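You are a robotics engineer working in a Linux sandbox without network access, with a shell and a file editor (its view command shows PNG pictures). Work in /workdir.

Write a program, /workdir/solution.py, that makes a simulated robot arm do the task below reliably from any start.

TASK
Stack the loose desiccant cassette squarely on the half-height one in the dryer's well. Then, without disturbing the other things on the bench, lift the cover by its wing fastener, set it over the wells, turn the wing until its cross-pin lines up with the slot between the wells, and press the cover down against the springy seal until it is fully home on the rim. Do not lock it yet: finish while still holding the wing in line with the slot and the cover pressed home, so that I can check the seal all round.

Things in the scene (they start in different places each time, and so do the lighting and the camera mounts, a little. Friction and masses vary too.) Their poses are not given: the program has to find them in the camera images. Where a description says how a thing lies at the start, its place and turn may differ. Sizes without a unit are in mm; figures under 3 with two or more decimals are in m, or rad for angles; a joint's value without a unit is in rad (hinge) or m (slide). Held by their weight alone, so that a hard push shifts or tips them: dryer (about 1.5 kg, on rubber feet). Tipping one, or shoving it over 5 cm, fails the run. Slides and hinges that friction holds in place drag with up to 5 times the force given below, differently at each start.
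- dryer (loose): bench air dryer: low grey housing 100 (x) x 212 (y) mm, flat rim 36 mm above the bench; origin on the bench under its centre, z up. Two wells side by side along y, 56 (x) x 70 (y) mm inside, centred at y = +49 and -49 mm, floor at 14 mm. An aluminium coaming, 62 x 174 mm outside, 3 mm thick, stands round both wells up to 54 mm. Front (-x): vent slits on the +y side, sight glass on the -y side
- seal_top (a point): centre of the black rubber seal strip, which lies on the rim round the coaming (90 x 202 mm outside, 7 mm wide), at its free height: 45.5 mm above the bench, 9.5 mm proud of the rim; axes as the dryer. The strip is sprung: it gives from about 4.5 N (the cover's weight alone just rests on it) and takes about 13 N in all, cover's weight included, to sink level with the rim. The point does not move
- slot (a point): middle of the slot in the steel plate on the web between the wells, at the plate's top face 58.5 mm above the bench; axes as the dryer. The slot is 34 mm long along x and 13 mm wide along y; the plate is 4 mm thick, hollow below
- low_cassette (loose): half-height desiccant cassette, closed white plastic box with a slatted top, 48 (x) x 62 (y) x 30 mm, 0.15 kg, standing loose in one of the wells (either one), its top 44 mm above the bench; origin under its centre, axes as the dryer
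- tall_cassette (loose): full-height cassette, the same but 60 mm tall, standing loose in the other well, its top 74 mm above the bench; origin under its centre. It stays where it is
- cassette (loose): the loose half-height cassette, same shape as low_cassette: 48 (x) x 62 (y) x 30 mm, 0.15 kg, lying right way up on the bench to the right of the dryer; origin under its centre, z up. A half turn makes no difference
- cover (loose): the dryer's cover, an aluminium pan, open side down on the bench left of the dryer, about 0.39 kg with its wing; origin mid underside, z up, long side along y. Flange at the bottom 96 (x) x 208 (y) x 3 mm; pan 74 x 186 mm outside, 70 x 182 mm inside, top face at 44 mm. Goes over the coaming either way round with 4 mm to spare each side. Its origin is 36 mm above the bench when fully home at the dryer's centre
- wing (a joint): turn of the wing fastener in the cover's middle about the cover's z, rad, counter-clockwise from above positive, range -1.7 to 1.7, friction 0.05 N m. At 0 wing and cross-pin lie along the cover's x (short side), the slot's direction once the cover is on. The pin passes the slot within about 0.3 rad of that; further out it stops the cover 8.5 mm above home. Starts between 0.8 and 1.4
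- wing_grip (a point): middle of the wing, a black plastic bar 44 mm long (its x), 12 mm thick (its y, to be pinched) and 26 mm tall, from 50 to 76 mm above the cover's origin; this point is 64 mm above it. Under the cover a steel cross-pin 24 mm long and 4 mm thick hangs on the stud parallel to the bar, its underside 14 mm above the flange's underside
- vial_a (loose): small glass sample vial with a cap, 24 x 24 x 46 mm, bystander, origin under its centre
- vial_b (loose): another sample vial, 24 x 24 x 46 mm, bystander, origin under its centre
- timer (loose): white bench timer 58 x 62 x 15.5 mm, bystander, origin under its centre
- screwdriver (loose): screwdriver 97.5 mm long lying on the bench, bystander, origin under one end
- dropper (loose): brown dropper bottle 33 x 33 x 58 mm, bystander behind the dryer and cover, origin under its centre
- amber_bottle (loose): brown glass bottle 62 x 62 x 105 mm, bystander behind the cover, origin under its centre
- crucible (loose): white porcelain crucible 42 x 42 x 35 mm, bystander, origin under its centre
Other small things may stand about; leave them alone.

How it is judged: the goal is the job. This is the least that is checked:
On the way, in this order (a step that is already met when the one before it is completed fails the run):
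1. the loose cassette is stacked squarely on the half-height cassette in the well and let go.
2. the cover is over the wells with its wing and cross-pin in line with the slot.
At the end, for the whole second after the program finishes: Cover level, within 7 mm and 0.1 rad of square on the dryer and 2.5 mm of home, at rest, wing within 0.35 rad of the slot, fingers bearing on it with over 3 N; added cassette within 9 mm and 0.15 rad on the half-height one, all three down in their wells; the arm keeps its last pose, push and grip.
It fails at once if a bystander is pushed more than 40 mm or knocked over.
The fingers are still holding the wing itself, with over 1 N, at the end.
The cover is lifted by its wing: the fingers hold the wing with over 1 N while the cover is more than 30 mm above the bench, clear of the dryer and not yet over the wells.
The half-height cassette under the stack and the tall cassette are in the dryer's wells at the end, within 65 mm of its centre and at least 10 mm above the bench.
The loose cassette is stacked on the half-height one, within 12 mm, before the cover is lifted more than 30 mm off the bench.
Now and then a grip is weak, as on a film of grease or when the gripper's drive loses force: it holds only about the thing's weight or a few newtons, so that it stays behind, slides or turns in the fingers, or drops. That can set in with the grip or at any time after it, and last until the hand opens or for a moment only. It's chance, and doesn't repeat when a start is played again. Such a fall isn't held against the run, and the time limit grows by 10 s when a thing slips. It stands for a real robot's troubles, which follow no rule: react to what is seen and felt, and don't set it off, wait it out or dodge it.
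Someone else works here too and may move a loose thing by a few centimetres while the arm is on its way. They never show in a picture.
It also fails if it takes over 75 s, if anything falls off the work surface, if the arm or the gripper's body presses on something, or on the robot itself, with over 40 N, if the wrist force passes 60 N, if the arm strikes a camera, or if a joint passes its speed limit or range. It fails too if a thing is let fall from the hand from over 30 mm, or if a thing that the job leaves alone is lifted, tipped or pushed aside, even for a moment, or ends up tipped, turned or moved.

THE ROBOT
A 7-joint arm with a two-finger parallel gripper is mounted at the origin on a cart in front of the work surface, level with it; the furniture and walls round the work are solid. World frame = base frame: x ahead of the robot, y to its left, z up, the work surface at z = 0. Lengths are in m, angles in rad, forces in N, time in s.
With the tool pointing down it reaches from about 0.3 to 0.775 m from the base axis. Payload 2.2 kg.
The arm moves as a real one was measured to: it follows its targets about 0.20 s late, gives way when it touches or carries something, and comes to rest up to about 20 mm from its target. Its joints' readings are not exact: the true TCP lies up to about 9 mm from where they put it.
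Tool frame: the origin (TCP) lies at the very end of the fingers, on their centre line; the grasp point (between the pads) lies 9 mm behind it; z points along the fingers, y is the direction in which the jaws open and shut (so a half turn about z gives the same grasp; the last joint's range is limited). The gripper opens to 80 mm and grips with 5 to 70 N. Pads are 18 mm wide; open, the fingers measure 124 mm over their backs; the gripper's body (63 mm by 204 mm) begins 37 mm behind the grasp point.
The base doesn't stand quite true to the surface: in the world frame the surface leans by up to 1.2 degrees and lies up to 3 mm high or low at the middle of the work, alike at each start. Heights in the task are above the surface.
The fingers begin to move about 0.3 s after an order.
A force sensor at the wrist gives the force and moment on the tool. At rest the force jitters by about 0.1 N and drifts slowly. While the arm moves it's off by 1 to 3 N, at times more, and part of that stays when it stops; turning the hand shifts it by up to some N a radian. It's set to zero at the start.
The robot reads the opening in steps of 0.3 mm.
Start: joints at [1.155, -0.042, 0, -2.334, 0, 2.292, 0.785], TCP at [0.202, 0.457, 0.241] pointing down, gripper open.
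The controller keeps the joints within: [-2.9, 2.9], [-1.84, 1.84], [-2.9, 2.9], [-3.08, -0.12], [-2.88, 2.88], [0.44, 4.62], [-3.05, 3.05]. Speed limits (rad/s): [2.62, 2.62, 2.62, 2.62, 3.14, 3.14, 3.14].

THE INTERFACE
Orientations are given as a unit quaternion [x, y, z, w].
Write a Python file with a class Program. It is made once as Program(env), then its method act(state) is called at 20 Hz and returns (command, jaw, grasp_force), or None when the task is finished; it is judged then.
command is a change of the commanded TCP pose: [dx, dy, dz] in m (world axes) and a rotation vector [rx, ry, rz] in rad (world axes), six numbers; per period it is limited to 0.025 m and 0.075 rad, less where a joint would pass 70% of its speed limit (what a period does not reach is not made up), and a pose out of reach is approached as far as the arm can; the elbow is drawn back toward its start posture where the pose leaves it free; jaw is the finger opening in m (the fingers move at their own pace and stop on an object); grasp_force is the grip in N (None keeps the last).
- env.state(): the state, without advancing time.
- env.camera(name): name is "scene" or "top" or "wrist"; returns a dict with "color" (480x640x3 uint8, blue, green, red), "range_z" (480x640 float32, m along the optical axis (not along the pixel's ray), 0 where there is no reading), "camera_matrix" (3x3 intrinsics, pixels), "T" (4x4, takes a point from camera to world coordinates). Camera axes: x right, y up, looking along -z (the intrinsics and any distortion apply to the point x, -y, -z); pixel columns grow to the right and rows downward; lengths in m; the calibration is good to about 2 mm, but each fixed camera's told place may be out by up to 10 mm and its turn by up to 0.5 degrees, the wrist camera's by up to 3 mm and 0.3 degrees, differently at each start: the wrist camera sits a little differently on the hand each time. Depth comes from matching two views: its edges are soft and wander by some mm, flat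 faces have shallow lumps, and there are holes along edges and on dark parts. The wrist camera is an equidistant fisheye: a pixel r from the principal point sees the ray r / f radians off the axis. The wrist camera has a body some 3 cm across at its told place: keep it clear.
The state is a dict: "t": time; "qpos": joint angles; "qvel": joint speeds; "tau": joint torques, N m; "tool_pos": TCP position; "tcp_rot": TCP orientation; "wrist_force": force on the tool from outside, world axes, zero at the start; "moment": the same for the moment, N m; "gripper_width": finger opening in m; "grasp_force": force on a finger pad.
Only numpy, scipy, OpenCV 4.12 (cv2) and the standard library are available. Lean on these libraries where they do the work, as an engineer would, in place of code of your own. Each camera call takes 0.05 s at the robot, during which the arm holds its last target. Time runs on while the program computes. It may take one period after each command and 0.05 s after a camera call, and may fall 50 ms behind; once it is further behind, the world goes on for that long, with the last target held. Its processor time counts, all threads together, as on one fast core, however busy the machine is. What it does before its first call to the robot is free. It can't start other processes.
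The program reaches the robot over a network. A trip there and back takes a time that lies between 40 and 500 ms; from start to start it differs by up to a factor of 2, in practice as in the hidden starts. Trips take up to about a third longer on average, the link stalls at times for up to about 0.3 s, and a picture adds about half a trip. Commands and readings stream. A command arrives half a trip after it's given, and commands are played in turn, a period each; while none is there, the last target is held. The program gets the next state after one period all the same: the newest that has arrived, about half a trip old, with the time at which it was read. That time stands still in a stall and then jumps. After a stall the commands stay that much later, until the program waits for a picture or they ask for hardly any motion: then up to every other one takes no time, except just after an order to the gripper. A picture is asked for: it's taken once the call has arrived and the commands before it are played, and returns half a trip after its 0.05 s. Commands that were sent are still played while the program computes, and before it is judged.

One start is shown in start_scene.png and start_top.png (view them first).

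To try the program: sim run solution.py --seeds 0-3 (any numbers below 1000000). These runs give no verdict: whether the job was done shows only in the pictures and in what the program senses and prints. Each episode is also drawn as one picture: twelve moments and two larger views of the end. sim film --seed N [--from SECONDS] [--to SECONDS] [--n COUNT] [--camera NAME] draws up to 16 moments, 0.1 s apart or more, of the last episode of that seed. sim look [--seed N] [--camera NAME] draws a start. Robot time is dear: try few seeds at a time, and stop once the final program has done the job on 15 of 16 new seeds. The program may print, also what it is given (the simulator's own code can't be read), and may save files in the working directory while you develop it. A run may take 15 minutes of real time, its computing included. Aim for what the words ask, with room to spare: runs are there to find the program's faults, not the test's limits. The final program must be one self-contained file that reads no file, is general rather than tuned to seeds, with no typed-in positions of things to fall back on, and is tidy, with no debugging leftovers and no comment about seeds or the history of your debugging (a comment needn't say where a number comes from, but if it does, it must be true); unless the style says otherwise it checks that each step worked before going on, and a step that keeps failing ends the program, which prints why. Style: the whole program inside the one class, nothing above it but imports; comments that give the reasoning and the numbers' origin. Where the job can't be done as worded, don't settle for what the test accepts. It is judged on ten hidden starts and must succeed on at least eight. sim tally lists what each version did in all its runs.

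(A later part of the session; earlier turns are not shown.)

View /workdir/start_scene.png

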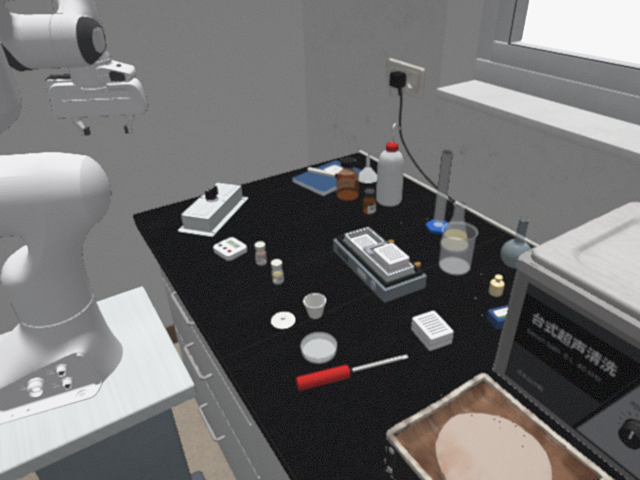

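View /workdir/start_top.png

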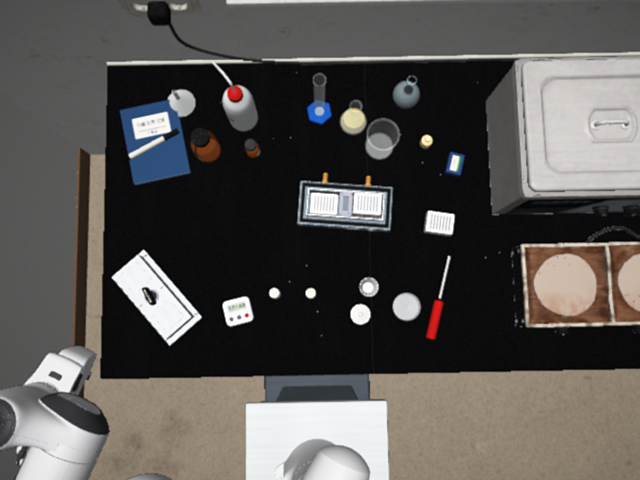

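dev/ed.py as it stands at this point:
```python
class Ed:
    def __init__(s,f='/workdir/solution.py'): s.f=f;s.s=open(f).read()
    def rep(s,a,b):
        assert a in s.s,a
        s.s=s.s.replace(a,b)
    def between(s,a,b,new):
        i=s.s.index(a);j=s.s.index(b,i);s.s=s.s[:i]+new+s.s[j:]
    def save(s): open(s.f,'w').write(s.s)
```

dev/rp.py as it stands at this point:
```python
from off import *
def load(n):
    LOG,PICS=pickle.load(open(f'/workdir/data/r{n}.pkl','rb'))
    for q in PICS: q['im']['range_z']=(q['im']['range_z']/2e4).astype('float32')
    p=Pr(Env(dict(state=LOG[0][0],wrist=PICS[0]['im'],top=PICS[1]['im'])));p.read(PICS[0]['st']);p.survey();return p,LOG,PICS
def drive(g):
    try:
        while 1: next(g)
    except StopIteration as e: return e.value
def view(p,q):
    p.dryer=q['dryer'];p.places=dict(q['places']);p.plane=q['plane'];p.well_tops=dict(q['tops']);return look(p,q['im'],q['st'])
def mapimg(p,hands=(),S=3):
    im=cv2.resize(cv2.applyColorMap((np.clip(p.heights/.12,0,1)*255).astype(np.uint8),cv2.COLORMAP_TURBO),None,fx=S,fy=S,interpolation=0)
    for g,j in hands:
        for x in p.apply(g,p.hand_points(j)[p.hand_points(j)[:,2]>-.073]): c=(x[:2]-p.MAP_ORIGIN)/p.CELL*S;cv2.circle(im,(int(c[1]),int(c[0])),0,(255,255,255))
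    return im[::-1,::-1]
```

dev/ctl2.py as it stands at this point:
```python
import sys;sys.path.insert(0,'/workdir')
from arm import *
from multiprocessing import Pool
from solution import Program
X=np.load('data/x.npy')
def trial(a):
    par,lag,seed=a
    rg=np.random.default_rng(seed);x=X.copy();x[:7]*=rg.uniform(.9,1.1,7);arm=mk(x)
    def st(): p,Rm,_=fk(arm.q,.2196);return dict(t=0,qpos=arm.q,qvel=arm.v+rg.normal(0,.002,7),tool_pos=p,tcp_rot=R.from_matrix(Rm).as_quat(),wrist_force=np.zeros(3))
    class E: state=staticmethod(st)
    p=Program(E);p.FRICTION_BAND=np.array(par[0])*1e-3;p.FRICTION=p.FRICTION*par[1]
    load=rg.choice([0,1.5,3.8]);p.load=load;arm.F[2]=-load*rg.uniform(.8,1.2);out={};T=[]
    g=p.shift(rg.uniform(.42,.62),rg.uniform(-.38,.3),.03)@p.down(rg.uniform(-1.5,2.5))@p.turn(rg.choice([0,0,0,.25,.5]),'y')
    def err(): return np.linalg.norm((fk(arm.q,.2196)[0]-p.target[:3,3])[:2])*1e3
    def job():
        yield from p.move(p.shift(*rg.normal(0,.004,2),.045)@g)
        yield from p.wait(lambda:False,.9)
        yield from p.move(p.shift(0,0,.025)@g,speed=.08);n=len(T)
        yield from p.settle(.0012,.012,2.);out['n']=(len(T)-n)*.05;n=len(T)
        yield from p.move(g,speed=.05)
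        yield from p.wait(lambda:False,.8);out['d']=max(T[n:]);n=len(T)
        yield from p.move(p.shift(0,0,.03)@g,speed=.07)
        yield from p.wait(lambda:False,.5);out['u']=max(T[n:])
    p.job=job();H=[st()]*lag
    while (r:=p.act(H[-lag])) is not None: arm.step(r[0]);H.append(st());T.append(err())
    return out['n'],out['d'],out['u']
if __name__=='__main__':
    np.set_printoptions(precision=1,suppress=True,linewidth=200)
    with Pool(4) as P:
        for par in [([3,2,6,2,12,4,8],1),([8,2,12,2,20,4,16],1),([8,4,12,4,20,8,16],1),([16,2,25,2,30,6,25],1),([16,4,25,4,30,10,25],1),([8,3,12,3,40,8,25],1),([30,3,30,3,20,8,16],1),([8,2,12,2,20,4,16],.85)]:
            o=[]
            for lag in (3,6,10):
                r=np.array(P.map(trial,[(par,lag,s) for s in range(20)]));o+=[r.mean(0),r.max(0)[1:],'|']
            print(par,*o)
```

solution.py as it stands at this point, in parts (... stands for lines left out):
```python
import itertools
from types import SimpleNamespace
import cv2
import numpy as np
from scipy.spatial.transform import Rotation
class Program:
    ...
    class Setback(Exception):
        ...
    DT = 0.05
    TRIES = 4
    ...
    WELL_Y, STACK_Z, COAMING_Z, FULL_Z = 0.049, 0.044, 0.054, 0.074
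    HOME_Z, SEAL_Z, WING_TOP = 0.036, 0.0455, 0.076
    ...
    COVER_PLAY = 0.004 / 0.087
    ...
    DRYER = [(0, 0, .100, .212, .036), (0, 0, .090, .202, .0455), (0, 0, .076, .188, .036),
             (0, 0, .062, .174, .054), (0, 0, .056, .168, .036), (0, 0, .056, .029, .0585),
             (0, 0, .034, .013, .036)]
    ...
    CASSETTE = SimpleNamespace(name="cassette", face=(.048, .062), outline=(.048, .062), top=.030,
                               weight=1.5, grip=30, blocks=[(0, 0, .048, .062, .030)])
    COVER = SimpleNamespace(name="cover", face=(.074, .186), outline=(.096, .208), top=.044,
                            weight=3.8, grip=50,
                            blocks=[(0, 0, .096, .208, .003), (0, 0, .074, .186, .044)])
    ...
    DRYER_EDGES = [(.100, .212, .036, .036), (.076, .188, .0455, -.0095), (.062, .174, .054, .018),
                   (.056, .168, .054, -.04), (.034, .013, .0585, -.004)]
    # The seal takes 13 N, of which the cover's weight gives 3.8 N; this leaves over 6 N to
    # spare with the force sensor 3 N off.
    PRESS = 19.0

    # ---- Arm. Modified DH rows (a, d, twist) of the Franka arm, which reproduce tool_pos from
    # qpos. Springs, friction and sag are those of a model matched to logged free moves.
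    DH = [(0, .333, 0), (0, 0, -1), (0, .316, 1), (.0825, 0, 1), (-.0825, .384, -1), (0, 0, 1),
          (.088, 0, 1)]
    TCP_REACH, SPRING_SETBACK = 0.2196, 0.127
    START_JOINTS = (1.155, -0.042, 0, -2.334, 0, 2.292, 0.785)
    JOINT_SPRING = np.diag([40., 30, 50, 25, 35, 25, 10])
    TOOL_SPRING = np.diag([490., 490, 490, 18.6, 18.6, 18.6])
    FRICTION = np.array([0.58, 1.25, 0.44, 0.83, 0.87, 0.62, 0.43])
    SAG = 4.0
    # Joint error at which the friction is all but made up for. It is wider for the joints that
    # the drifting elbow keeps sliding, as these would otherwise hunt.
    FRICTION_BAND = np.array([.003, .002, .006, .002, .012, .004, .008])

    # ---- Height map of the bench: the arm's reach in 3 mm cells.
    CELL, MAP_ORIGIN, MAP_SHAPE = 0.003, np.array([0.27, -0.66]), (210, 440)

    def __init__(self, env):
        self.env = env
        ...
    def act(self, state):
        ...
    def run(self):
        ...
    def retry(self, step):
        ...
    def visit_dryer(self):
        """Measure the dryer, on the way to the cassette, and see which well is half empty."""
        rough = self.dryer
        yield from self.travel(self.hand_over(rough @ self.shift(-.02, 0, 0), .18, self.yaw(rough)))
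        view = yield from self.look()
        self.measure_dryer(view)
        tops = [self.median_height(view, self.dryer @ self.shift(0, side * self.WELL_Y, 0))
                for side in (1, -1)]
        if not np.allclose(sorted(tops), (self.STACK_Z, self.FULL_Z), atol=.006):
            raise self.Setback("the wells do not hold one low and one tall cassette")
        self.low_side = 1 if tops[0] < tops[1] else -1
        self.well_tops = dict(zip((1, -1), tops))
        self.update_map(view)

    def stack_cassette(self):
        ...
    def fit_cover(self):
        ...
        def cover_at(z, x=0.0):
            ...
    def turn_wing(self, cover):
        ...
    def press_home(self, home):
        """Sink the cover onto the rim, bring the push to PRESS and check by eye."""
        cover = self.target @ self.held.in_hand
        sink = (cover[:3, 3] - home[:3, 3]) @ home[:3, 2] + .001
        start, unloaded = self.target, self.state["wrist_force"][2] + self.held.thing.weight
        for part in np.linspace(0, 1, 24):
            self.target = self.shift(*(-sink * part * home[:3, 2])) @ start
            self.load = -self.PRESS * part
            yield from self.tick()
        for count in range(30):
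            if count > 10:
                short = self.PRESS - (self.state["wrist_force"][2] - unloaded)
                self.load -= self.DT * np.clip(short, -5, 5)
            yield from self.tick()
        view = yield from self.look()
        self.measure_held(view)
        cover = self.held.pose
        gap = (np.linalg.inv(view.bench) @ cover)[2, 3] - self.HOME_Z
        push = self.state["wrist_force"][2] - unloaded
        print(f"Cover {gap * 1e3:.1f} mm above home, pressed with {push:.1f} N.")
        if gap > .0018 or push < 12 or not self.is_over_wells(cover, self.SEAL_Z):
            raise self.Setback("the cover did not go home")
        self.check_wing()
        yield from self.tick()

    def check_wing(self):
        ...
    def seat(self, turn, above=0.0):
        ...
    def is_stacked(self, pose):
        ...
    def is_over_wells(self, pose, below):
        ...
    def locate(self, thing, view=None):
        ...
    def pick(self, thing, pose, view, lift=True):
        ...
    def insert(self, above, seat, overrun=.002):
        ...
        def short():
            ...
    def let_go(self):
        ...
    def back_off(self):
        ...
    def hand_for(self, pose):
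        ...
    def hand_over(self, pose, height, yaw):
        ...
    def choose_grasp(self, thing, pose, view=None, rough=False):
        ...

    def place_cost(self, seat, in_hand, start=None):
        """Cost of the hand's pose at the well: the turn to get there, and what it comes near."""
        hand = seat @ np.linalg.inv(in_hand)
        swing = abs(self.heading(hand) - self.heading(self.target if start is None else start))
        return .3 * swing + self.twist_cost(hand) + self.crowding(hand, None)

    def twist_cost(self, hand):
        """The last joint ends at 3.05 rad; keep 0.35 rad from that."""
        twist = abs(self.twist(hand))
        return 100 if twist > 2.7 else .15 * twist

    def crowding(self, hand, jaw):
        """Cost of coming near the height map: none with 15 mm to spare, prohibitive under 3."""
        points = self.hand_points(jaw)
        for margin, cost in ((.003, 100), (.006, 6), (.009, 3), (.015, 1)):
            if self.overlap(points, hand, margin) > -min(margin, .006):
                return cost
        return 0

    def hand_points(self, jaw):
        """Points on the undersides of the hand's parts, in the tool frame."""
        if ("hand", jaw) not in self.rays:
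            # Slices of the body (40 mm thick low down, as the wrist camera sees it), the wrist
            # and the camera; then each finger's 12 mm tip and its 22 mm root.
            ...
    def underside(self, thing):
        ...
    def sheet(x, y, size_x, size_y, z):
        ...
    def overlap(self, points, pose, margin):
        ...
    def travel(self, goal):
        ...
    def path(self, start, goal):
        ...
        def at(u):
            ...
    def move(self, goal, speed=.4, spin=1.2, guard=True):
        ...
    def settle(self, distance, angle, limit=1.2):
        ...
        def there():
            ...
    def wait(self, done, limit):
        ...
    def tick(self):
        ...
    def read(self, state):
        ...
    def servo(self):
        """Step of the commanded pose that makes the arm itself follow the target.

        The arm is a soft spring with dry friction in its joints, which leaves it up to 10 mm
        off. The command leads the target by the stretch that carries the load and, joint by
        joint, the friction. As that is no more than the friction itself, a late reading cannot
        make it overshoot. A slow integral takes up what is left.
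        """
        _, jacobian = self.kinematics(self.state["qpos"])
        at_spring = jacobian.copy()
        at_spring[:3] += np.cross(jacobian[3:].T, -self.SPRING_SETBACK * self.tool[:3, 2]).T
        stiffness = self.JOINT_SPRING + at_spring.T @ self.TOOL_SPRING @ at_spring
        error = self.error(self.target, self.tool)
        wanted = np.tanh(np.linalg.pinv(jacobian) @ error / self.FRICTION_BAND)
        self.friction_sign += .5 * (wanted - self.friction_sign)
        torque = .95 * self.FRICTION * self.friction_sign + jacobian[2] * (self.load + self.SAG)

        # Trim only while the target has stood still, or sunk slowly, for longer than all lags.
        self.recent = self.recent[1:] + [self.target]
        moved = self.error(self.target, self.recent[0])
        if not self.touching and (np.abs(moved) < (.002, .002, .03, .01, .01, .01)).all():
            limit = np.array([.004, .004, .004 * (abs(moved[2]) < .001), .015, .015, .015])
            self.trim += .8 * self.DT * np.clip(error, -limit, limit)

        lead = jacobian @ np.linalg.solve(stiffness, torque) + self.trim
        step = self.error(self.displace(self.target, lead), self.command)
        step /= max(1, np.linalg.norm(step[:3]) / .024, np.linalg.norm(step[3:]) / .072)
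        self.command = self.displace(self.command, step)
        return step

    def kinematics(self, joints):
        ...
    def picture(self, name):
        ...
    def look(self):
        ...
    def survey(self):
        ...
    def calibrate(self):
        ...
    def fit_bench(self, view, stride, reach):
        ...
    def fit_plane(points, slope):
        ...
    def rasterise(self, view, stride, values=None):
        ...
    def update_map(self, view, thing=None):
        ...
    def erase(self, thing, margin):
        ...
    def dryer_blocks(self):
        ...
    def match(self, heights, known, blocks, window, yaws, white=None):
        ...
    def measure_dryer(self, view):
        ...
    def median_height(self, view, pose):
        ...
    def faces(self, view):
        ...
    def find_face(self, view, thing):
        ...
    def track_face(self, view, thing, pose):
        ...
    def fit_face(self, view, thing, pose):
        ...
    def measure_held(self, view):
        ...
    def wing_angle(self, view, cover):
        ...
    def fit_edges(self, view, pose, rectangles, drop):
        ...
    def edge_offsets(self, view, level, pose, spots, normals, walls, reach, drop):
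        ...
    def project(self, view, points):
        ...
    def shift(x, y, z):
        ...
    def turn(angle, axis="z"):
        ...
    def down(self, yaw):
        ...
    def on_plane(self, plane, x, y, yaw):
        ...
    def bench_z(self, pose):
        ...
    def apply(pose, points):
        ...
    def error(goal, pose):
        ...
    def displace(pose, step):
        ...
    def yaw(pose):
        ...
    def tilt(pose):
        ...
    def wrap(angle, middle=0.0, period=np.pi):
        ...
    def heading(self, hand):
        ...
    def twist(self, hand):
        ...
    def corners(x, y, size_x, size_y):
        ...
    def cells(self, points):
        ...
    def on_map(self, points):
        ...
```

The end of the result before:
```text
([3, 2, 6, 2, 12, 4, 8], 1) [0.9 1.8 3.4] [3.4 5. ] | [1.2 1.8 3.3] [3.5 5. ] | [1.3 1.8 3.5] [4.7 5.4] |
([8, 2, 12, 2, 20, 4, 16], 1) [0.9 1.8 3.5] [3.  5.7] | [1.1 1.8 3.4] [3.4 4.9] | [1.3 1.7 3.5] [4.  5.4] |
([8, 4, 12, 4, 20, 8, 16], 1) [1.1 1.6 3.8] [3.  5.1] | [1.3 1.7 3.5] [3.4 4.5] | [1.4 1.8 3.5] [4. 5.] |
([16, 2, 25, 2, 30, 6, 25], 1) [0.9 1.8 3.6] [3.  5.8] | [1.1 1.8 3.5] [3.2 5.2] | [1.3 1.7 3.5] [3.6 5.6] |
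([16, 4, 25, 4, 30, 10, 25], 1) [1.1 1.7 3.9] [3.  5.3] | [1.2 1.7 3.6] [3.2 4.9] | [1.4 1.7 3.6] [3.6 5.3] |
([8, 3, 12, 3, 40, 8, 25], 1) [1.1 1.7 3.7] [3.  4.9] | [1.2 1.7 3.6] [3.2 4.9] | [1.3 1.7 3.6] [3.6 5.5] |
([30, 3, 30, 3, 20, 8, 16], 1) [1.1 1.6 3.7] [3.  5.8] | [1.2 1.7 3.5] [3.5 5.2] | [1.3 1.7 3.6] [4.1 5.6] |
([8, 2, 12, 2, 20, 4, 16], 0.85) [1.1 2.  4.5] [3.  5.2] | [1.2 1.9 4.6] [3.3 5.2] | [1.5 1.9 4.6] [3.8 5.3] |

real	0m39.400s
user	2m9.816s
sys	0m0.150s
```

```bash
cd /workdir; cp solution.py dev/v1.py; cat > dev/e1.py <<'E'
from ed import Ed
e=Ed()
e.rep("""        # Trim only while""","""        # The damping makes some directions lag more than others, which would bend a straight move.
        rate = np.linalg.pinv(jacobian) @ self.error(self.target, self.recent[-1]) / self.DT
        damping = self.JOINT_DAMPING + at_spring.T @ self.TOOL_DAMPING @ at_spring
        torque += self.FF * (damping - self.EVEN_LAG * stiffness) @ rate

        # Trim only while""")
e.rep("    FRICTION = np.array","""    JOINT_DAMPING = 1.27 * np.diag([4., 6, 5, 5, 3, 2, 1])
    TOOL_DAMPING = 1.27 * np.diag([37., 37, 37, 2, 2, 2])
    FF, EVEN_LAG, KI = 1, .13, .8
    FRICTION = np.array""")
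e.rep("self.trim += .8 *","self.trim += self.KI *")
e.save()
e=Ed('dev/ctl2.py')
e.rep("p.FRICTION=p.FRICTION*par[1]","p.FRICTION=p.FRICTION*par[1];p.FF,p.EVEN_LAG,p.KI=par[2:]")
e.between("        for par in","            o=[]","""        B=[8,2,12,2,20,4,16]
        for par in [(B,1,1,.13,.8),(B,1,1,.08,.8),(B,1,0,.13,0),(B,1,1,.13,0),(B,1,1,.13,.4),(B,1.08,1,.13,.4),(B,1.08,0,.13,.4),([3,1,6,1,12,2,8],1.05,1,.13,.4)]:
""")
e.save()
E
python3 dev/e1.py; time OMP_NUM_THREADS=1 python3 dev/ctl2.py
```

```text
([8, 2, 12, 2, 20, 4, 16], 1, 1, 0.13, 0.8) [0.9 1.3 2.1] [3.  4.8] | [1.  1.3 2. ] [3.4 5. ] | [1.3 5.9 3.5] [92.6 32.4] |
([8, 2, 12, 2, 20, 4, 16], 1, 1, 0.08, 0.8) [0.8 1.4 1.9] [2.9 4.4] | [1.  1.4 1.9] [3.3 5.1] | [ 1.2 69.7 63. ] [1366.  1224.6] |
([8, 2, 12, 2, 20, 4, 16], 1, 0, 0.13, 0) [1.5 2.9 2.6] [5.5 5.7] | [1.5 3.  2.8] [7.2 6.1] | [1.5 3.  2.7] [7.2 8.5] |
([8, 2, 12, 2, 20, 4, 16], 1, 1, 0.13, 0) [1.5 2.2 2.2] [5.5 5.7] | [1.4 2.5 2.5] [6.3 6.1] | [  1.4 138.8 130. ] [1486.6 1487.5] |
([8, 2, 12, 2, 20, 4, 16], 1, 1, 0.13, 0.4) [1.1 1.5 1.9] [3.7 4.7] | [1.2 1.5 1.9] [3.5 6.4] | [1.4 3.8 2.5] [35.6 10.7] |
([8, 2, 12, 2, 20, 4, 16], 1.08, 1, 0.13, 0.4) [0.8 1.5 1.5] [3.6 5.1] | [1.  1.4 1.6] [3.5 6.8] | [ 1.3 61.2 53.2] [1196.1 1033.2] |
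([8, 2, 12, 2, 20, 4, 16], 1.08, 0, 0.13, 0.4) [0.9 2.  2.5] [3.6 4.9] | [1.  2.  2.6] [3.6 6.7] | [1.2 1.9 2.6] [3.8 7.2] |
([3, 1, 6, 1, 12, 2, 8], 1.05, 1, 0.13, 0.4) [0.8 1.6 1.5] [3.6 4.9] | [1.1 1.6 1.6] [3.9 6.6] | [ 1.3 51.8  4.2] [1005.7   53. ] |

real	0m41.827s
user	2m17.667s
sys	0m0.161s
```

```bash
cd /workdir; cat > dev/e1.py <<'E'
from ed import Ed
e=Ed()
e.rep("""        rate = np.linalg.pinv(jacobian) @ self.error(self.target, self.recent[-1]) / self.DT
""","""        # That matters only in the slow moves near things, so the rate is capped at 0.2 rad/s.
        rate = np.linalg.pinv(jacobian) @ self.error(self.target, self.recent[-1]) / self.DT
        rate /= max(1, np.abs(rate).max() / .2)
""")
e.save()
e=Ed('dev/ctl2.py')
e.rep("    return out['n'],out['d'],out['u']","    if seed in DBG: print(seed,out,g[:3,3],p.heading(g),p.tilt(g),load,p.trim*1e3,arm.q,np.array(T[-90::4]))\n    return out['n'],out['d'],out['u']")
e.rep("def trial(a):","DBG=[]\ndef trial(a):")
e.between("        for par in","            o=[]","""        for par in [(B,1,1,.13,.8),(B,1.05,1,.13,.8),(B,1.05,1,.13,1.2),(B,1.08,1,.1,.6)]:
""")
e.s+="    DBG[:]=np.argsort(-r[:,1:].max(1))[:4];[trial((par,10,s)) for s in DBG]\n"
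e.save()
E
python3 dev/e1.py; time OMP_NUM_THREADS=1 python3 dev/ctl2.py
```

```text
([8, 2, 12, 2, 20, 4, 16], 1, 1, 0.13, 0.8) [ 0.9 70.2 51.6] [1378.6  991.2] | [1.  1.3 2.1] [3.4 5.1] | [1.3 1.3 2. ] [4.  5.8] |
([8, 2, 12, 2, 20, 4, 16], 1.05, 1, 0.13, 0.8) [0.8 1.3 1.7] [3. 5.] | [0.9 1.3 1.8] [3.4 5.3] | [1.2 1.3 1.7] [4.1 6.1] |
([8, 2, 12, 2, 20, 4, 16], 1.05, 1, 0.13, 1.2) [0.7 1.2 1.8] [2.9 4.7] | [0.9 1.2 1.8] [4.2 4.4] | [1.2 2.5 2.1] [21.7  9. ] |
([8, 2, 12, 2, 20, 4, 16], 1.08, 1, 0.1, 0.6) [0.8 1.4 1.4] [3.3 5. ] | [1.  1.3 1.6] [3.4 6.1] | [1.2 1.5 1.5] [3.9 6.4] |
6 {'n': 2.0, 'd': np.float64(3.8930742527142956), 'u': np.float64(6.419487928127336)} [ 0.4 -0.2  0. ] 1.899462524380847 2.641592653589793 1.5 [  4.3   3.   -4.4  34.5  -3.6 -30.3] [ 1.4 -2.4 -1.2 -2.  -1.8  0.9 -0.9] [2.6 2.7 3.5 3.7 2.7 1.6 0.6 0.2 0.6 1.1 2.2 3.4 3.9 3.7 3.  1.8 3.  3.8 4.3 6.  6.2 5.7 3.4]
16 {'n': 2.0, 'd': np.float64(1.1666838422934709), 'u': np.float64(2.305688766637763)} [ 0.6 -0.3  0. ] 0.07964258910267918 2.641592653589793 0.0 [ 5.1 -1.9 -4.5  7.1 -9.  -5.9] [ 2.1 -0.6 -2.6 -2.2  0.4  3.2 -0.3] [4.5 3.7 3.3 2.9 2.4 1.9 1.4 1.1 0.9 0.7 0.7 1.  1.  0.8 0.8 1.  1.2 1.1 1.1 0.9 0.9 1.6 2.3]
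8 {'n': 1.85, 'd': np.float64(1.8920606760395642), 'u': np.float64(1.457132901954)} [0.5 0.  0. ] 0.9170891842338231 2.641592653589793 3.8 [  0.5  -2.    2.8 -13.7  -3.3  -4.1] [ 0.2  0.3 -0.1 -2.5  1.5  2.7 -1.5] [3.7 2.3 1.5 0.6 2.  1.6 1.  1.  1.6 1.9 1.5 0.5 0.7 1.  1.  0.5 0.6 0.7 0.4 1.1 1.5 1.1 0.9]
5 {'n': 1.6, 'd': np.float64(1.85361555415344), 'u': np.float64(1.2332636273513506)} [ 0.5 -0.   0. ] 1.2067574073242642 2.641592653589793 0.0 [  0.5  -1.8   2.  -11.8  -2.4  -1.9] [-0.   0.4 -0.1 -2.3  1.1  2.5 -1.5] [4.6 2.9 2.2 2.5 1.8 1.6 1.  1.1 1.6 1.9 1.4 0.5 0.6 0.8 0.2 0.3 0.9 1.2 0.2 0.4 0.5 0.4 1. ]

real	0m21.900s
user	1m7.707s
sys	0m0.157s
```

```bash
cd /workdir; cat > dev/pr.py <<'E'
from rp import *
np.set_printoptions(precision=2,suppress=True,linewidth=200)
for n in sys.argv[1:]:
    LOG,PICS=pickle.load(open(f'/workdir/data/r{n}.pkl','rb'));k=max(i for i,l in enumerate(LOG) if l[4]>0);D=PICS[-1]['dryer'][:3,:3]
    F0=np.mean([l[0]['wrist_force'] for l in LOG[k-3:k+3]],0);M0=np.mean([l[0]['moment'] for l in LOG[k-3:k+3]],0);print(n)
    for l in LOG[k::5]:
        s=l[0];F=s['wrist_force']-F0;M=s['moment']-M0-np.cross([0,0,-.168],F)
        from scipy.spatial.transform import Rotation as R
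        print(' %.2f z %.2f'%(s['t'],s['tool_pos'][2]*1e3),F@D,M@D,'tilt',(R.from_quat(s['tcp_rot'])*R.from_matrix(l[1][:3,:3]).inv()).as_rotvec()@D*1e3,'%.1f'%l[4])
E
python3 dev/pr.py 1541 1542
```

```text
1541
 42.69 z 112.89 [ 0.14  0.26 -0.08] [-0.06  0.02  0.  ] tilt [ 4.18 -2.5  -5.01] 3.8
 43.24 z 113.07 [-0.02  0.05  0.04] [ 0.01 -0.02 -0.01] tilt [ 1.78 -3.35  2.03] -3.3
 43.48 z 112.24 [0.81 0.11 4.17] [ 0.1  -0.08 -0.01] tilt [ 2.68 -1.85  1.6 ] -7.4
 43.73 z 109.30 [0.51 0.48 7.06] [-0.03 -0.2  -0.01] tilt [ 4.52 -0.31  1.5 ] -11.6
 43.88 z 106.74 [ 0.91 -0.29  8.84] [ 0.09 -0.01  0.  ] tilt [ 3.6  -0.75  1.49] -15.7
 44.23 z 102.51 [-0.04 -0.26 15.02] [0.14 0.04 0.03] tilt [ 0.35 -1.42  0.74] -19.0
 44.49 z 102.33 [-0.63 -0.49 19.09] [0.03 0.04 0.03] tilt [ 2.47 -0.79  0.6 ] -19.0
 44.74 z 102.26 [-2.07 -0.59 21.78] [-0.03  0.06  0.  ] tilt [ 4.58 -0.38  1.19] -19.0
 44.98 z 102.25 [-1.75 -0.58 22.24] [ 0.    0.15 -0.01] tilt [ 2.74 -0.66  1.58] -19.1
 45.25 z 102.24 [-1.78 -0.88 22.42] [0.1  0.16 0.03] tilt [-0.18 -1.1   0.46] -19.2
 45.48 z 102.22 [-2.78 -1.28 23.6 ] [0.09 0.16 0.04] tilt [ 1.51 -0.86  0.05] -19.1
 45.74 z 102.22 [-3.19 -1.13 24.17] [-0.03  0.2   0.06] tilt [ 4.18 -0.46 -0.25] -18.8
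 46.00 z 102.23 [-3.15 -0.81 23.85] [-0.03  0.19 -0.02] tilt [ 3.45 -0.58  1.53] -18.8
1542
 35.67 z 113.71 [ 0.26 -0.08  0.14] [ 0.01  0.03 -0.  ] tilt [ 5.88 -1.37 -3.64] 3.8
 36.37 z 113.50 [-0.21  0.32  0.1 ] [-0.05 -0.04 -0.  ] tilt [ 3.63 -1.12  5.35] -3.3
 36.62 z 111.74 [ 1.28 -0.33  4.48] [ 0.06 -0.16  0.04] tilt [3.46 2.8  3.39] -7.4
 36.87 z 108.99 [1.1  0.13 7.04] [-0.02 -0.02  0.05] tilt [3.86 3.26 2.93] -11.6
 37.12 z 104.69 [ 0.62  0.53 11.12] [-0.09 -0.01  0.05] tilt [3.42 3.   3.5 ] -15.7
 37.37 z 102.43 [-1.44 -0.12 17.52] [-0.05  0.08  0.04] tilt [2.78 2.58 3.32] -19.0
 37.59 z 102.31 [-1.74 -0.29 21.12] [-0.05  0.11  0.04] tilt [3.29 2.85 3.43] -19.0
 37.86 z 102.25 [-2.03 -0.3  23.18] [-0.08  0.12  0.03] tilt [3.77 2.99 3.55] -19.0
 38.12 z 102.24 [-2.08 -0.17 23.05] [-0.09  0.16  0.03] tilt [3.3  2.95 3.43] -18.9
 38.37 z 102.24 [-2.5  -0.39 23.83] [-0.05  0.16  0.04] tilt [2.55 2.87 3.18] -18.6
 38.59 z 102.23 [-2.74 -0.46 24.42] [-0.04  0.21  0.04] tilt [2.56 2.84 3.25] -18.3
 38.85 z 102.23 [-3.47 -0.4  24.91] [-0.09  0.22  0.03] tilt [3.49 2.89 3.33] -17.9
 39.11 z 102.24 [-3.45 -0.32 24.8 ] [-0.12  0.23  0.02] tilt [4.   2.9  3.64] -17.9
```

```bash
cd /workdir; cat > dev/e1.py <<'E'
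from ed import Ed
e=Ed()
e.rep("    FF, EVEN_LAG, KI = 1, .13, .8\n","")
e.rep("torque += self.FF * (damping - self.EVEN_LAG * stiffness) @ rate","torque += (damping - .12 * stiffness) @ rate")
e.rep("""        # The damping makes some directions lag more than others, which would bend a straight move.
        # That matters only in the slow moves near things, so the rate is capped at 0.2 rad/s.
""","""        # The damping makes some directions lag more than others, which would bend a straight
        # move; even the lag out to 0.12 s. That matters only in the slow moves near things, so
        # the rate is capped at 0.2 rad/s.
""")
e.rep("self.KI *",".8 *");e.rep("torque = .95 * self.FRICTION","torque = self.FRICTION")
e.rep("[.003, .002, .006, .002, .012, .004, .008]","[.008, .002, .012, .002, .020, .004, .016]")
e.rep("Springs, friction and sag","Springs, damping, friction and sag")
e.between("    def twist_cost","    def crowding",'''    def twist_cost(self, hand):
        """Keep 0.35 rad from the end of the last joint's range, and from a straight wrist.

        Over this bench the forearm points outward about 0.6 rad from straight down. The last
        joint's angle follows from how that direction lies in the hand's frame.
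        """
        outward = self.turn(np.arctan2(hand[1, 3], hand[0, 3]))
        x, y, z = (outward @ self.turn(np.pi - .6, "y"))[:3, 2] @ hand[:3, :3]
        upright = self.twist(hand)
        twist = max(abs(upright), abs(self.wrap(np.pi / 4 - np.arctan2(y, x), upright, 2 * np.pi)))
        return 100 if twist > 2.7 or z > np.cos(.33) else .15 * twist

''')
e.rep("""        self.well_tops = dict(zip((1, -1), tops))
""","""        self.well_tops = dict(zip((1, -1), tops))
        # The depth's scale is out by up to a percent or so; the tall cassette serves as a gauge.
        self.depth_scale = max(tops) / self.FULL_Z
""")
e.rep("""        gap = (np.linalg.inv(view.bench) @ cover)[2, 3] - self.HOME_Z
""","""        top = (np.linalg.inv(view.bench) @ cover)[2, 3] + self.COVER.top
        gap = top / self.depth_scale - self.COVER.top - self.HOME_Z
""")
e.rep("gap > .0018","gap > .002")
e.save()
E
python3 dev/e1.py; python3 dev/mk.py; sim run dev/dbg.py --seeds 1,3-9
```

```text
seed 1: ran (54.8 s, 1.12 s of it while the program computed)
  peaks (forces smoothed over 0.04 s; joint_speed as a share of its limit): {'wrist_N': 21.0, 'joint_speed': 0.41}
  printed:
      3.6 dryer moved [6.9 -11.5 13.3 | 0.046 t0.013] q81 0.97
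      7.0 cassette vs seat [-72.6 -329.3 -45.4 | 1.015 t0.004]
      7.0 grasp cassette [512.3 -350.7 15.9 | 1.261 t0.023] w 0.062 hd 1.26 lean 0.27 crowd 1
      15.1 held d [0.0 0.0 0.0 | 0.000 t0.000] on dryer [-72.0 -378.7 -1.5 | 0.999 t0.010] q6 0.29 gf 30
    15.1 s, stack_cassette: the cassette is no longer seen in the hand
      20.3 cassette vs seat [-73.6 -330.2 -45.1 | 1.000 t0.012]
      20.3 grasp cassette [511.6 -351.9 16.2 | 1.246 t0.033] w 0.062 hd 1.24 lean 0.28 crowd 0
      27.1 held d [0.5 -0.5 -0.6 | 0.002 t0.005] on dryer [-72.4 -379.4 18.2 | 1.006 t0.003] q11 0.48 gf 30
      30.0 held d [-0.4 -0.3 0.0 | -0.005 t0.003] on dryer [-0.8 -46.8 68.1 | -0.003 t0.006] q11 0.46 gf 30
      30.0 dryer moved [-0.6 -1.0 -0.5 | -0.001 t0.001] q0 0.00
      33.5 cassette vs seat [0.1 -0.9 0.4 | -0.017 t0.008]
      35.7 grasp cover [600.2 335.7 5.6 | 0.080 t0.023] w 0.012 hd 1.05 lean 0.02 crowd 0
      40.8 held d [0.9 0.1 -0.5 | -0.005 t0.001] on dryer [181.3 267.5 23.3 | -0.170 t0.002] q32 0.77 gf 50
      43.7 held d [0.0 0.0 0.1 | 0.004 t0.002] on dryer [-57.8 -0.0 92.2 | 0.007 t0.013] q32 0.79 gf 50
      43.7 dryer moved [0.4 0.8 0.3 | 0.000 t0.004] q71 0.99
      49.7 held d [0.1 -0.0 0.1 | -0.014 t0.009] on dryer [0.9 0.8 48.2 | -0.014 t0.004] q23 0.59 gf 50
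      53.0 held d [-0.0 0.7 0.2 | -0.001 t0.000] on dryer [-0.8 2.2 35.6 | -0.015 t0.011] q24 0.50 gf 50
    Cover 0.3 mm above home, pressed with 20.2 N.
    Done at 53.3 s: cover held home, wing in line with the slot.
      log r1718
seed 3: ran (47.15 s, 0.98 s of it while the program computed)
  peaks (forces smoothed over 0.04 s; joint_speed as a share of its limit): {'wrist_N': 21.14, 'joint_speed': 0.51}; upsets: ['cassette was moved 25 mm at 4.2 s']
  printed:
      4.7 dryer moved [0.9 9.3 2.4 | 0.058 t0.006] q94 0.98
      6.9 cassette vs seat [-148.2 -102.6 -45.0 | 0.629 t0.008]
      6.9 grasp cassette [457.4 -311.0 14.2 | 0.687 t0.017] w 0.062 hd 0.69 lean 0.02 crowd 0
      13.9 held d [0.8 -0.5 -0.3 | 0.006 t0.004] on dryer [-146.5 -152.2 20.4 | 0.641 t0.003] q24 0.85 gf 19
      16.7 held d [0.6 -0.0 -6.6 | -0.010 t0.013] on dryer [-0.1 -48.8 58.8 | -0.012 t0.007] q17 0.83 gf 19
    16.7 s, stack_cassette: the cassette slides in the fingers
      21.6 cassette vs seat [-1.7 -1.0 0.8 | 0.001 t0.009]
      24.7 grasp cover [476.8 295.6 4.4 | -0.895 t0.016] w 0.012 hd 0.49 lean 0.02 crowd 0
      30.7 held d [-0.1 -0.1 -0.4 | -0.001 t0.003] on dryer [-93.1 453.3 24.4 | -0.950 t0.012] q30 1.00 gf 50
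      34.0 held d [0.1 -0.1 -0.0 | 0.001 t0.002] on dryer [-56.5 0.3 88.9 | 0.003 t0.006] q31 0.99 gf 50
      34.0 dryer moved [0.6 -0.1 0.1 | -0.001 t0.005] q1 0.01
      41.6 held d [0.4 -0.1 0.2 | -0.009 t0.012] on dryer [0.4 0.7 46.9 | -0.008 t0.009] q38 0.82 gf 50
      45.1 held d [0.1 -0.3 0.2 | 0.001 t0.003] on dryer [-0.2 1.0 36.5 | -0.005 t0.012] q38 0.86 gf 50
    Cover 0.4 mm above home, pressed with 19.5 N.
    Done at 45.6 s: cover held home, wing in line with the slot.
      log r1720
seed 4: ran (46.96 s, 1.0 s of it while the program computed)
  peaks (forces smoothed over 0.04 s; joint_speed as a share of its limit): {'wrist_N': 21.15, 'joint_speed': 0.49}
  printed:
      4.3 dryer moved [12.4 -3.3 17.7 | 0.013 t0.008] q96 0.98
      7.8 cassette vs seat [-41.5 -241.0 -44.9 | -1.196 t0.006]
      7.8 grasp cassette [476.3 -392.1 16.2 | -1.383 t0.023] w 0.062 hd -1.38 lean 0.27 crowd 0
      16.0 held d [0.3 0.1 -0.4 | -0.001 t0.002] on dryer [-40.8 -290.1 19.1 | -1.223 t0.003] q21 0.93 gf 30
      19.0 held d [-0.1 -0.1 -0.0 | 0.006 t0.003] on dryer [-1.8 -48.7 66.1 | 0.011 t0.002] q22 0.94 gf 30
      19.0 dryer moved [0.1 -1.1 -0.5 | -0.001 t0.005] q41 0.98
      23.2 cassette vs seat [0.6 -0.2 0.4 | -0.011 t0.003]
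      25.4 grasp cover [608.0 132.2 7.6 | -0.572 t0.025] w 0.012 hd 0.78 lean 0.02 crowd 0
      31.0 held d [-0.6 -0.2 -0.4 | -0.001 t0.002] on dryer [-8.9 251.8 25.2 | -0.386 t0.009] q31 1.00 gf 50
      33.8 held d [0.0 -0.2 0.0 | 0.001 t0.001] on dryer [-57.1 -1.8 91.8 | 0.005 t0.006] q31 0.99 gf 50
      33.8 dryer moved [0.5 0.5 0.7 | -0.002 t0.001] q1 0.00
      41.5 held d [0.4 0.3 0.2 | 0.008 t0.012] on dryer [-0.5 1.7 47.0 | 0.004 t0.012] q36 0.77 gf 50
      45.0 held d [-0.1 -0.1 0.2 | -0.001 t0.002] on dryer [-1.2 1.9 36.0 | 0.006 t0.013] q35 0.82 gf 50
    Cover 0.3 mm above home, pressed with 20.0 N.
    Done at 45.4 s: cover held home, wing in line with the slot.
      log r1721
seed 5: ran (45.78 s, 1.01 s of it while the program computed)
  peaks (forces smoothed over 0.04 s; joint_speed as a share of its limit): {'wrist_N': 20.85, 'joint_speed': 0.48}
  printed:
      4.5 dryer moved [2.9 0.1 10.6 | 0.010 t0.008] q79 0.94
      7.4 cassette vs seat [-46.4 -316.6 -45.2 | -0.006 t0.006]
      7.4 grasp cassette [522.1 -317.8 14.8 | -0.096 t0.029] w 0.048 hd 1.47 lean 0.03 crowd 0
      13.1 held d [-0.6 -0.7 -0.2 | -0.001 t0.000] on dryer [-43.6 -266.3 19.8 | 0.006 t0.001] q19 0.68 gf 30
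      16.3 held d [0.0 0.3 0.0 | -0.000 t0.002] on dryer [-1.3 48.2 64.2 | 0.004 t0.007] q17 0.55 gf 30
      16.3 dryer moved [2.1 0.8 0.5 | 0.002 t0.003] q28 0.98
      20.9 cassette vs seat [0.6 -1.5 0.5 | -0.001 t0.001]
      23.2 grasp cover [519.9 278.8 5.0 | 0.052 t0.023] w 0.012 hd 1.02 lean 0.02 crowd 0
      28.9 held d [0.5 0.2 -0.2 | 0.003 t0.002] on dryer [-103.1 326.9 23.3 | 0.141 t0.007] q34 0.90 gf 50
      31.9 held d [-0.1 0.1 -0.0 | -0.001 t0.000] on dryer [-58.9 -0.1 91.0 | 0.005 t0.006] q36 0.88 gf 50
      31.9 dryer moved [-1.4 0.1 -0.3 | -0.005 t0.002] q0 0.00
      40.1 held d [-0.2 0.0 0.1 | 0.002 t0.009] on dryer [-0.4 0.3 47.3 | 0.000 t0.007] q43 0.88 gf 50
      43.7 held d [-0.1 -0.1 0.2 | -0.000 t0.002] on dryer [-1.4 0.4 36.2 | 0.002 t0.012] q43 0.89 gf 50
    Cover 0.4 mm above home, pressed with 19.9 N.
    Done at 44.2 s: cover held home, wing in line with the slot.
      log r1719
seed 6: ran (41.79 s, 1.02 s of it while the program computed)
  peaks (forces smoothed over 0.04 s; joint_speed as a share of its limit): {'wrist_N': 20.42, 'joint_speed': 0.49}
  printed:
      3.8 dryer moved [4.0 2.8 10.2 | 0.057 t0.003] q79 0.89
      5.8 cassette vs seat [-26.0 -315.3 -44.8 | -0.892 t0.009]
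      5.8 grasp cassette [610.5 -242.8 13.6 | -0.935 t0.024] w 0.048 hd 0.64 lean 0.02 crowd 0
      10.8 held d [-0.1 0.4 -0.2 | 0.000 t0.004] on dryer [-23.9 -266.2 20.4 | -0.876 t0.005] q17 0.90 gf 30
      13.8 held d [0.1 -0.2 -0.0 | 0.003 t0.002] on dryer [-0.9 46.0 64.4 | -0.001 t0.009] q18 0.93 gf 30
      13.8 dryer moved [2.2 -0.7 0.8 | -0.003 t0.006] q29 0.98
      19.6 cassette vs seat [1.1 -0.6 0.3 | -0.009 t0.002]
      22.6 grasp cover [393.7 228.4 5.4 | -1.305 t0.018] w 0.012 hd -0.44 lean 0.02 crowd 0
      27.7 held d [0.8 0.6 -0.5 | -0.005 t0.005] on dryer [-265.9 195.9 23.5 | -1.267 t0.019] q34 0.82 gf 50
      30.7 held d [0.1 -0.2 -0.1 | -0.000 t0.001] on dryer [-56.1 -1.3 89.1 | -0.003 t0.002] q34 0.84 gf 50
      30.7 dryer moved [-1.2 0.8 -0.6 | 0.005 t0.003] q61 0.99
      36.6 held d [0.1 -0.0 0.1 | -0.020 t0.009] on dryer [-0.5 1.7 47.1 | -0.021 t0.007] q36 0.76 gf 50
      40.0 held d [0.2 0.0 0.2 | -0.001 t0.002] on dryer [-1.3 1.5 36.1 | -0.018 t0.012] q40 0.82 gf 50
    Cover 0.4 mm above home, pressed with 19.7 N.
    Done at 40.4 s: cover held home, wing in line with the slot.
      log r1761
seed 7: ran (47.54 s, 0.97 s of it while the program computed)
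  peaks (forces smoothed over 0.04 s; joint_speed as a share of its limit): {'wrist_N': 20.93, 'joint_speed': 0.49}
  printed:
      4.2 dryer moved [1.5 0.4 10.1 | -0.016 t0.007] q87 0.98
      6.8 cassette vs seat [-43.5 -194.9 -45.2 | 1.320 t0.007]
      6.8 grasp cassette [519.6 -283.2 14.1 | 1.204 t0.032] w 0.048 hd -0.37 lean 0.03 crowd 0
      14.2 held d [-0.6 0.2 -0.1 | 0.003 t0.002] on dryer [-42.4 -244.0 20.5 | 1.333 t0.007] q16 0.90 gf 30
      18.2 held d [0.1 -0.1 -0.0 | -0.001 t0.001] on dryer [-0.6 -50.3 67.3 | 0.000 t0.007] q16 0.90 gf 30
      18.2 dryer moved [0.6 -1.1 -0.4 | -0.001 t0.008] q24 0.99
      22.9 cassette vs seat [-0.0 -0.7 0.4 | -0.003 t0.006]
      25.4 grasp cover [507.2 298.3 4.8 | 0.255 t0.026] w 0.012 hd 1.16 lean 0.03 crowd 0
      31.3 held d [0.5 0.1 -0.3 | 0.001 t0.001] on dryer [-123.7 334.9 26.7 | 0.372 t0.010] q33 0.83 gf 50
      34.3 held d [-0.1 0.2 0.0 | 0.001 t0.001] on dryer [-59.1 -0.3 90.5 | 0.012 t0.008] q33 0.83 gf 50
      34.3 dryer moved [0.3 1.9 0.5 | -0.000 t0.004] q48 1.00
      41.9 held d [-0.4 0.0 0.1 | -0.002 t0.009] on dryer [-0.3 0.3 47.5 | -0.001 t0.007] q37 0.83 gf 50
      45.3 held d [-0.2 0.1 0.2 | -0.001 t0.006] on dryer [-1.1 0.5 36.3 | 0.000 t0.014] q37 0.84 gf 50
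    Cover 0.3 mm above home, pressed with 20.6 N.
    Done at 46.0 s: cover held home, wing in line with the slot.
      log r1764
seed 8: ran (41.19 s, 0.95 s of it while the program computed)
  peaks (forces smoothed over 0.04 s; joint_speed as a share of its limit): {'wrist_N': 20.91, 'joint_speed': 0.46}; upsets: ['cassette was moved 16 mm at 5.7 s']
  printed:
      4.0 dryer moved [5.0 7.7 2.4 | -0.039 t0.011] q86 0.92
      6.3 cassette vs seat [-123.4 -256.6 -46.4 | -1.479 t0.006]
      6.3 grasp cassette [477.4 -250.7 12.8 | -1.318 t0.023] w 0.048 hd 0.25 lean 0.02 crowd 0
      11.7 held d [-0.4 0.2 -0.2 | 0.001 t0.004] on dryer [-120.6 -207.5 19.9 | -1.476 t0.001] q17 0.90 gf 30
      15.3 held d [-0.1 0.2 -0.0 | -0.007 t0.000] on dryer [-0.9 47.1 65.1 | -0.015 t0.005] q17 0.90 gf 30
      15.3 dryer moved [2.7 0.4 0.4 | -0.001 t0.007] q33 0.99
      20.0 cassette vs seat [0.3 -1.0 0.4 | 0.001 t0.003]
      21.9 grasp cover [514.7 219.0 5.9 | -0.089 t0.026] w 0.012 hd 0.81 lean 0.03 crowd 0
      27.2 held d [-0.8 0.1 -0.4 | 0.005 t0.001] on dryer [-12.7 250.1 24.4 | -0.251 t0.005] q33 0.77 gf 50
      29.8 held d [0.1 -0.3 -0.0 | -0.001 t0.001] on dryer [-57.1 -1.8 91.3 | -0.006 t0.004] q34 0.79 gf 50
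      29.8 dryer moved [-1.4 -0.2 -0.2 | 0.000 t0.004] q60 0.99
      36.0 held d [0.3 0.1 0.1 | -0.003 t0.009] on dryer [0.1 1.5 47.5 | -0.009 t0.005] q35 0.81 gf 50
      39.3 held d [0.2 0.2 0.2 | -0.001 t0.003] on dryer [-0.9 1.5 36.0 | -0.007 t0.013] q43 0.86 gf 50
    Cover 0.3 mm above home, pressed with 19.7 N.
    Done at 39.7 s: cover held home, wing in line with the slot.
      log r1777
seed 9: ran (65.7 s, 0.95 s of it while the program computed)
  peaks (forces smoothed over 0.04 s; joint_speed as a share of its limit): {'wrist_N': 21.35, 'joint_speed': 0.5}; upsets: ['cassette was moved 22 mm at 5.9 s']
  printed:
      4.0 dryer moved [-4.1 -1.7 1.6 | 0.058 t0.011] q95 0.97
      6.6 cassette vs seat [-146.0 -302.1 -44.9 | 1.414 t0.005]
      6.6 grasp cassette [517.2 -300.4 14.2 | -1.570 t0.023] w 0.048 hd 0.00 lean 0.02 crowd 0
      13.3 held d [0.0 0.0 0.0 | 0.000 t0.000] on dryer [-145.0 -252.8 -1.3 | 1.405 t0.006] q0 0.00 gf 6
    13.3 s, stack_cassette: the cassette is no longer seen in the hand
      17.2 cassette vs seat [-141.0 -280.8 -45.1 | 1.387 t0.003]
      17.2 grasp cassette [518.8 -278.6 13.5 | 1.545 t0.027] w 0.048 hd -0.03 lean 0.03 crowd 0
      22.7 held d [-1.0 0.7 -0.1 | -0.000 t0.005] on dryer [-139.7 -232.3 21.5 | 1.381 t0.004] q16 0.93 gf 30
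    23.6 s, stack_cassette: the cassette slipped in the fingers
      26.1 cassette vs seat [-140.1 -285.3 -45.0 | 1.228 t0.006]
      26.1 grasp cassette [520.4 -282.9 13.7 | 1.385 t0.026] w 0.048 hd -0.19 lean 0.03 crowd 0
      31.3 held d [-0.8 0.9 -0.1 | -0.007 t0.002] on dryer [-139.5 -237.1 21.6 | 1.224 t0.003] q18 0.93 gf 30
      34.6 held d [-0.1 -0.3 -0.0 | 0.000 t0.002] on dryer [-0.7 49.7 65.7 | 0.008 t0.007] q16 0.91 gf 30
      34.6 dryer moved [1.1 1.2 0.8 | -0.001 t0.002] q24 0.98
      39.0 cassette vs seat [-0.1 -1.5 0.6 | 0.005 t0.002]
      44.2 grasp cover [455.0 316.9 3.7 | 1.117 t0.023] w 0.012 hd 2.37 lean 0.02 crowd 0
      49.7 held d [0.9 0.5 -0.2 | -0.001 t0.001] on dryer [-111.8 367.8 26.1 | 0.959 t0.012] q32 1.00 gf 50
      52.7 held d [-0.2 -0.0 0.0 | -0.001 t0.003] on dryer [-56.6 -0.5 89.1 | 0.000 t0.007] q31 0.99 gf 50
      52.7 dryer moved [-0.4 0.7 -0.6 | 0.000 t0.005] q1 0.00
      60.2 held d [-0.6 -0.3 0.2 | -0.001 t0.013] on dryer [-0.6 -0.1 47.0 | -0.001 t0.012] q52 0.89 gf 50
      63.8 held d [0.3 0.1 0.2 | 0.002 t0.002] on dryer [-0.9 -0.0 36.7 | 0.003 t0.011] q50 0.90 gf 50
    Cover 0.3 mm above home, pressed with 19.4 N.
    Done at 64.2 s: cover held home, wing in line with the slot.
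      log r1785
seed 1 drawn, picture: /workdir/pics/film_20_1.png
seed 3 drawn, picture: /workdir/pics/film_20_3.png
seed 4 drawn, picture: /workdir/pics/film_20_4.png
seed 5 drawn, picture: /workdir/pics/film_20_5.png
seed 6 drawn, picture: /workdir/pics/film_20_6.png
seed 7 drawn, picture: /workdir/pics/film_20_7.png
seed 8 drawn, picture: /workdir/pics/film_20_8.png
seed 9 drawn, picture: /workdir/pics/film_20_9.png
8 run
```

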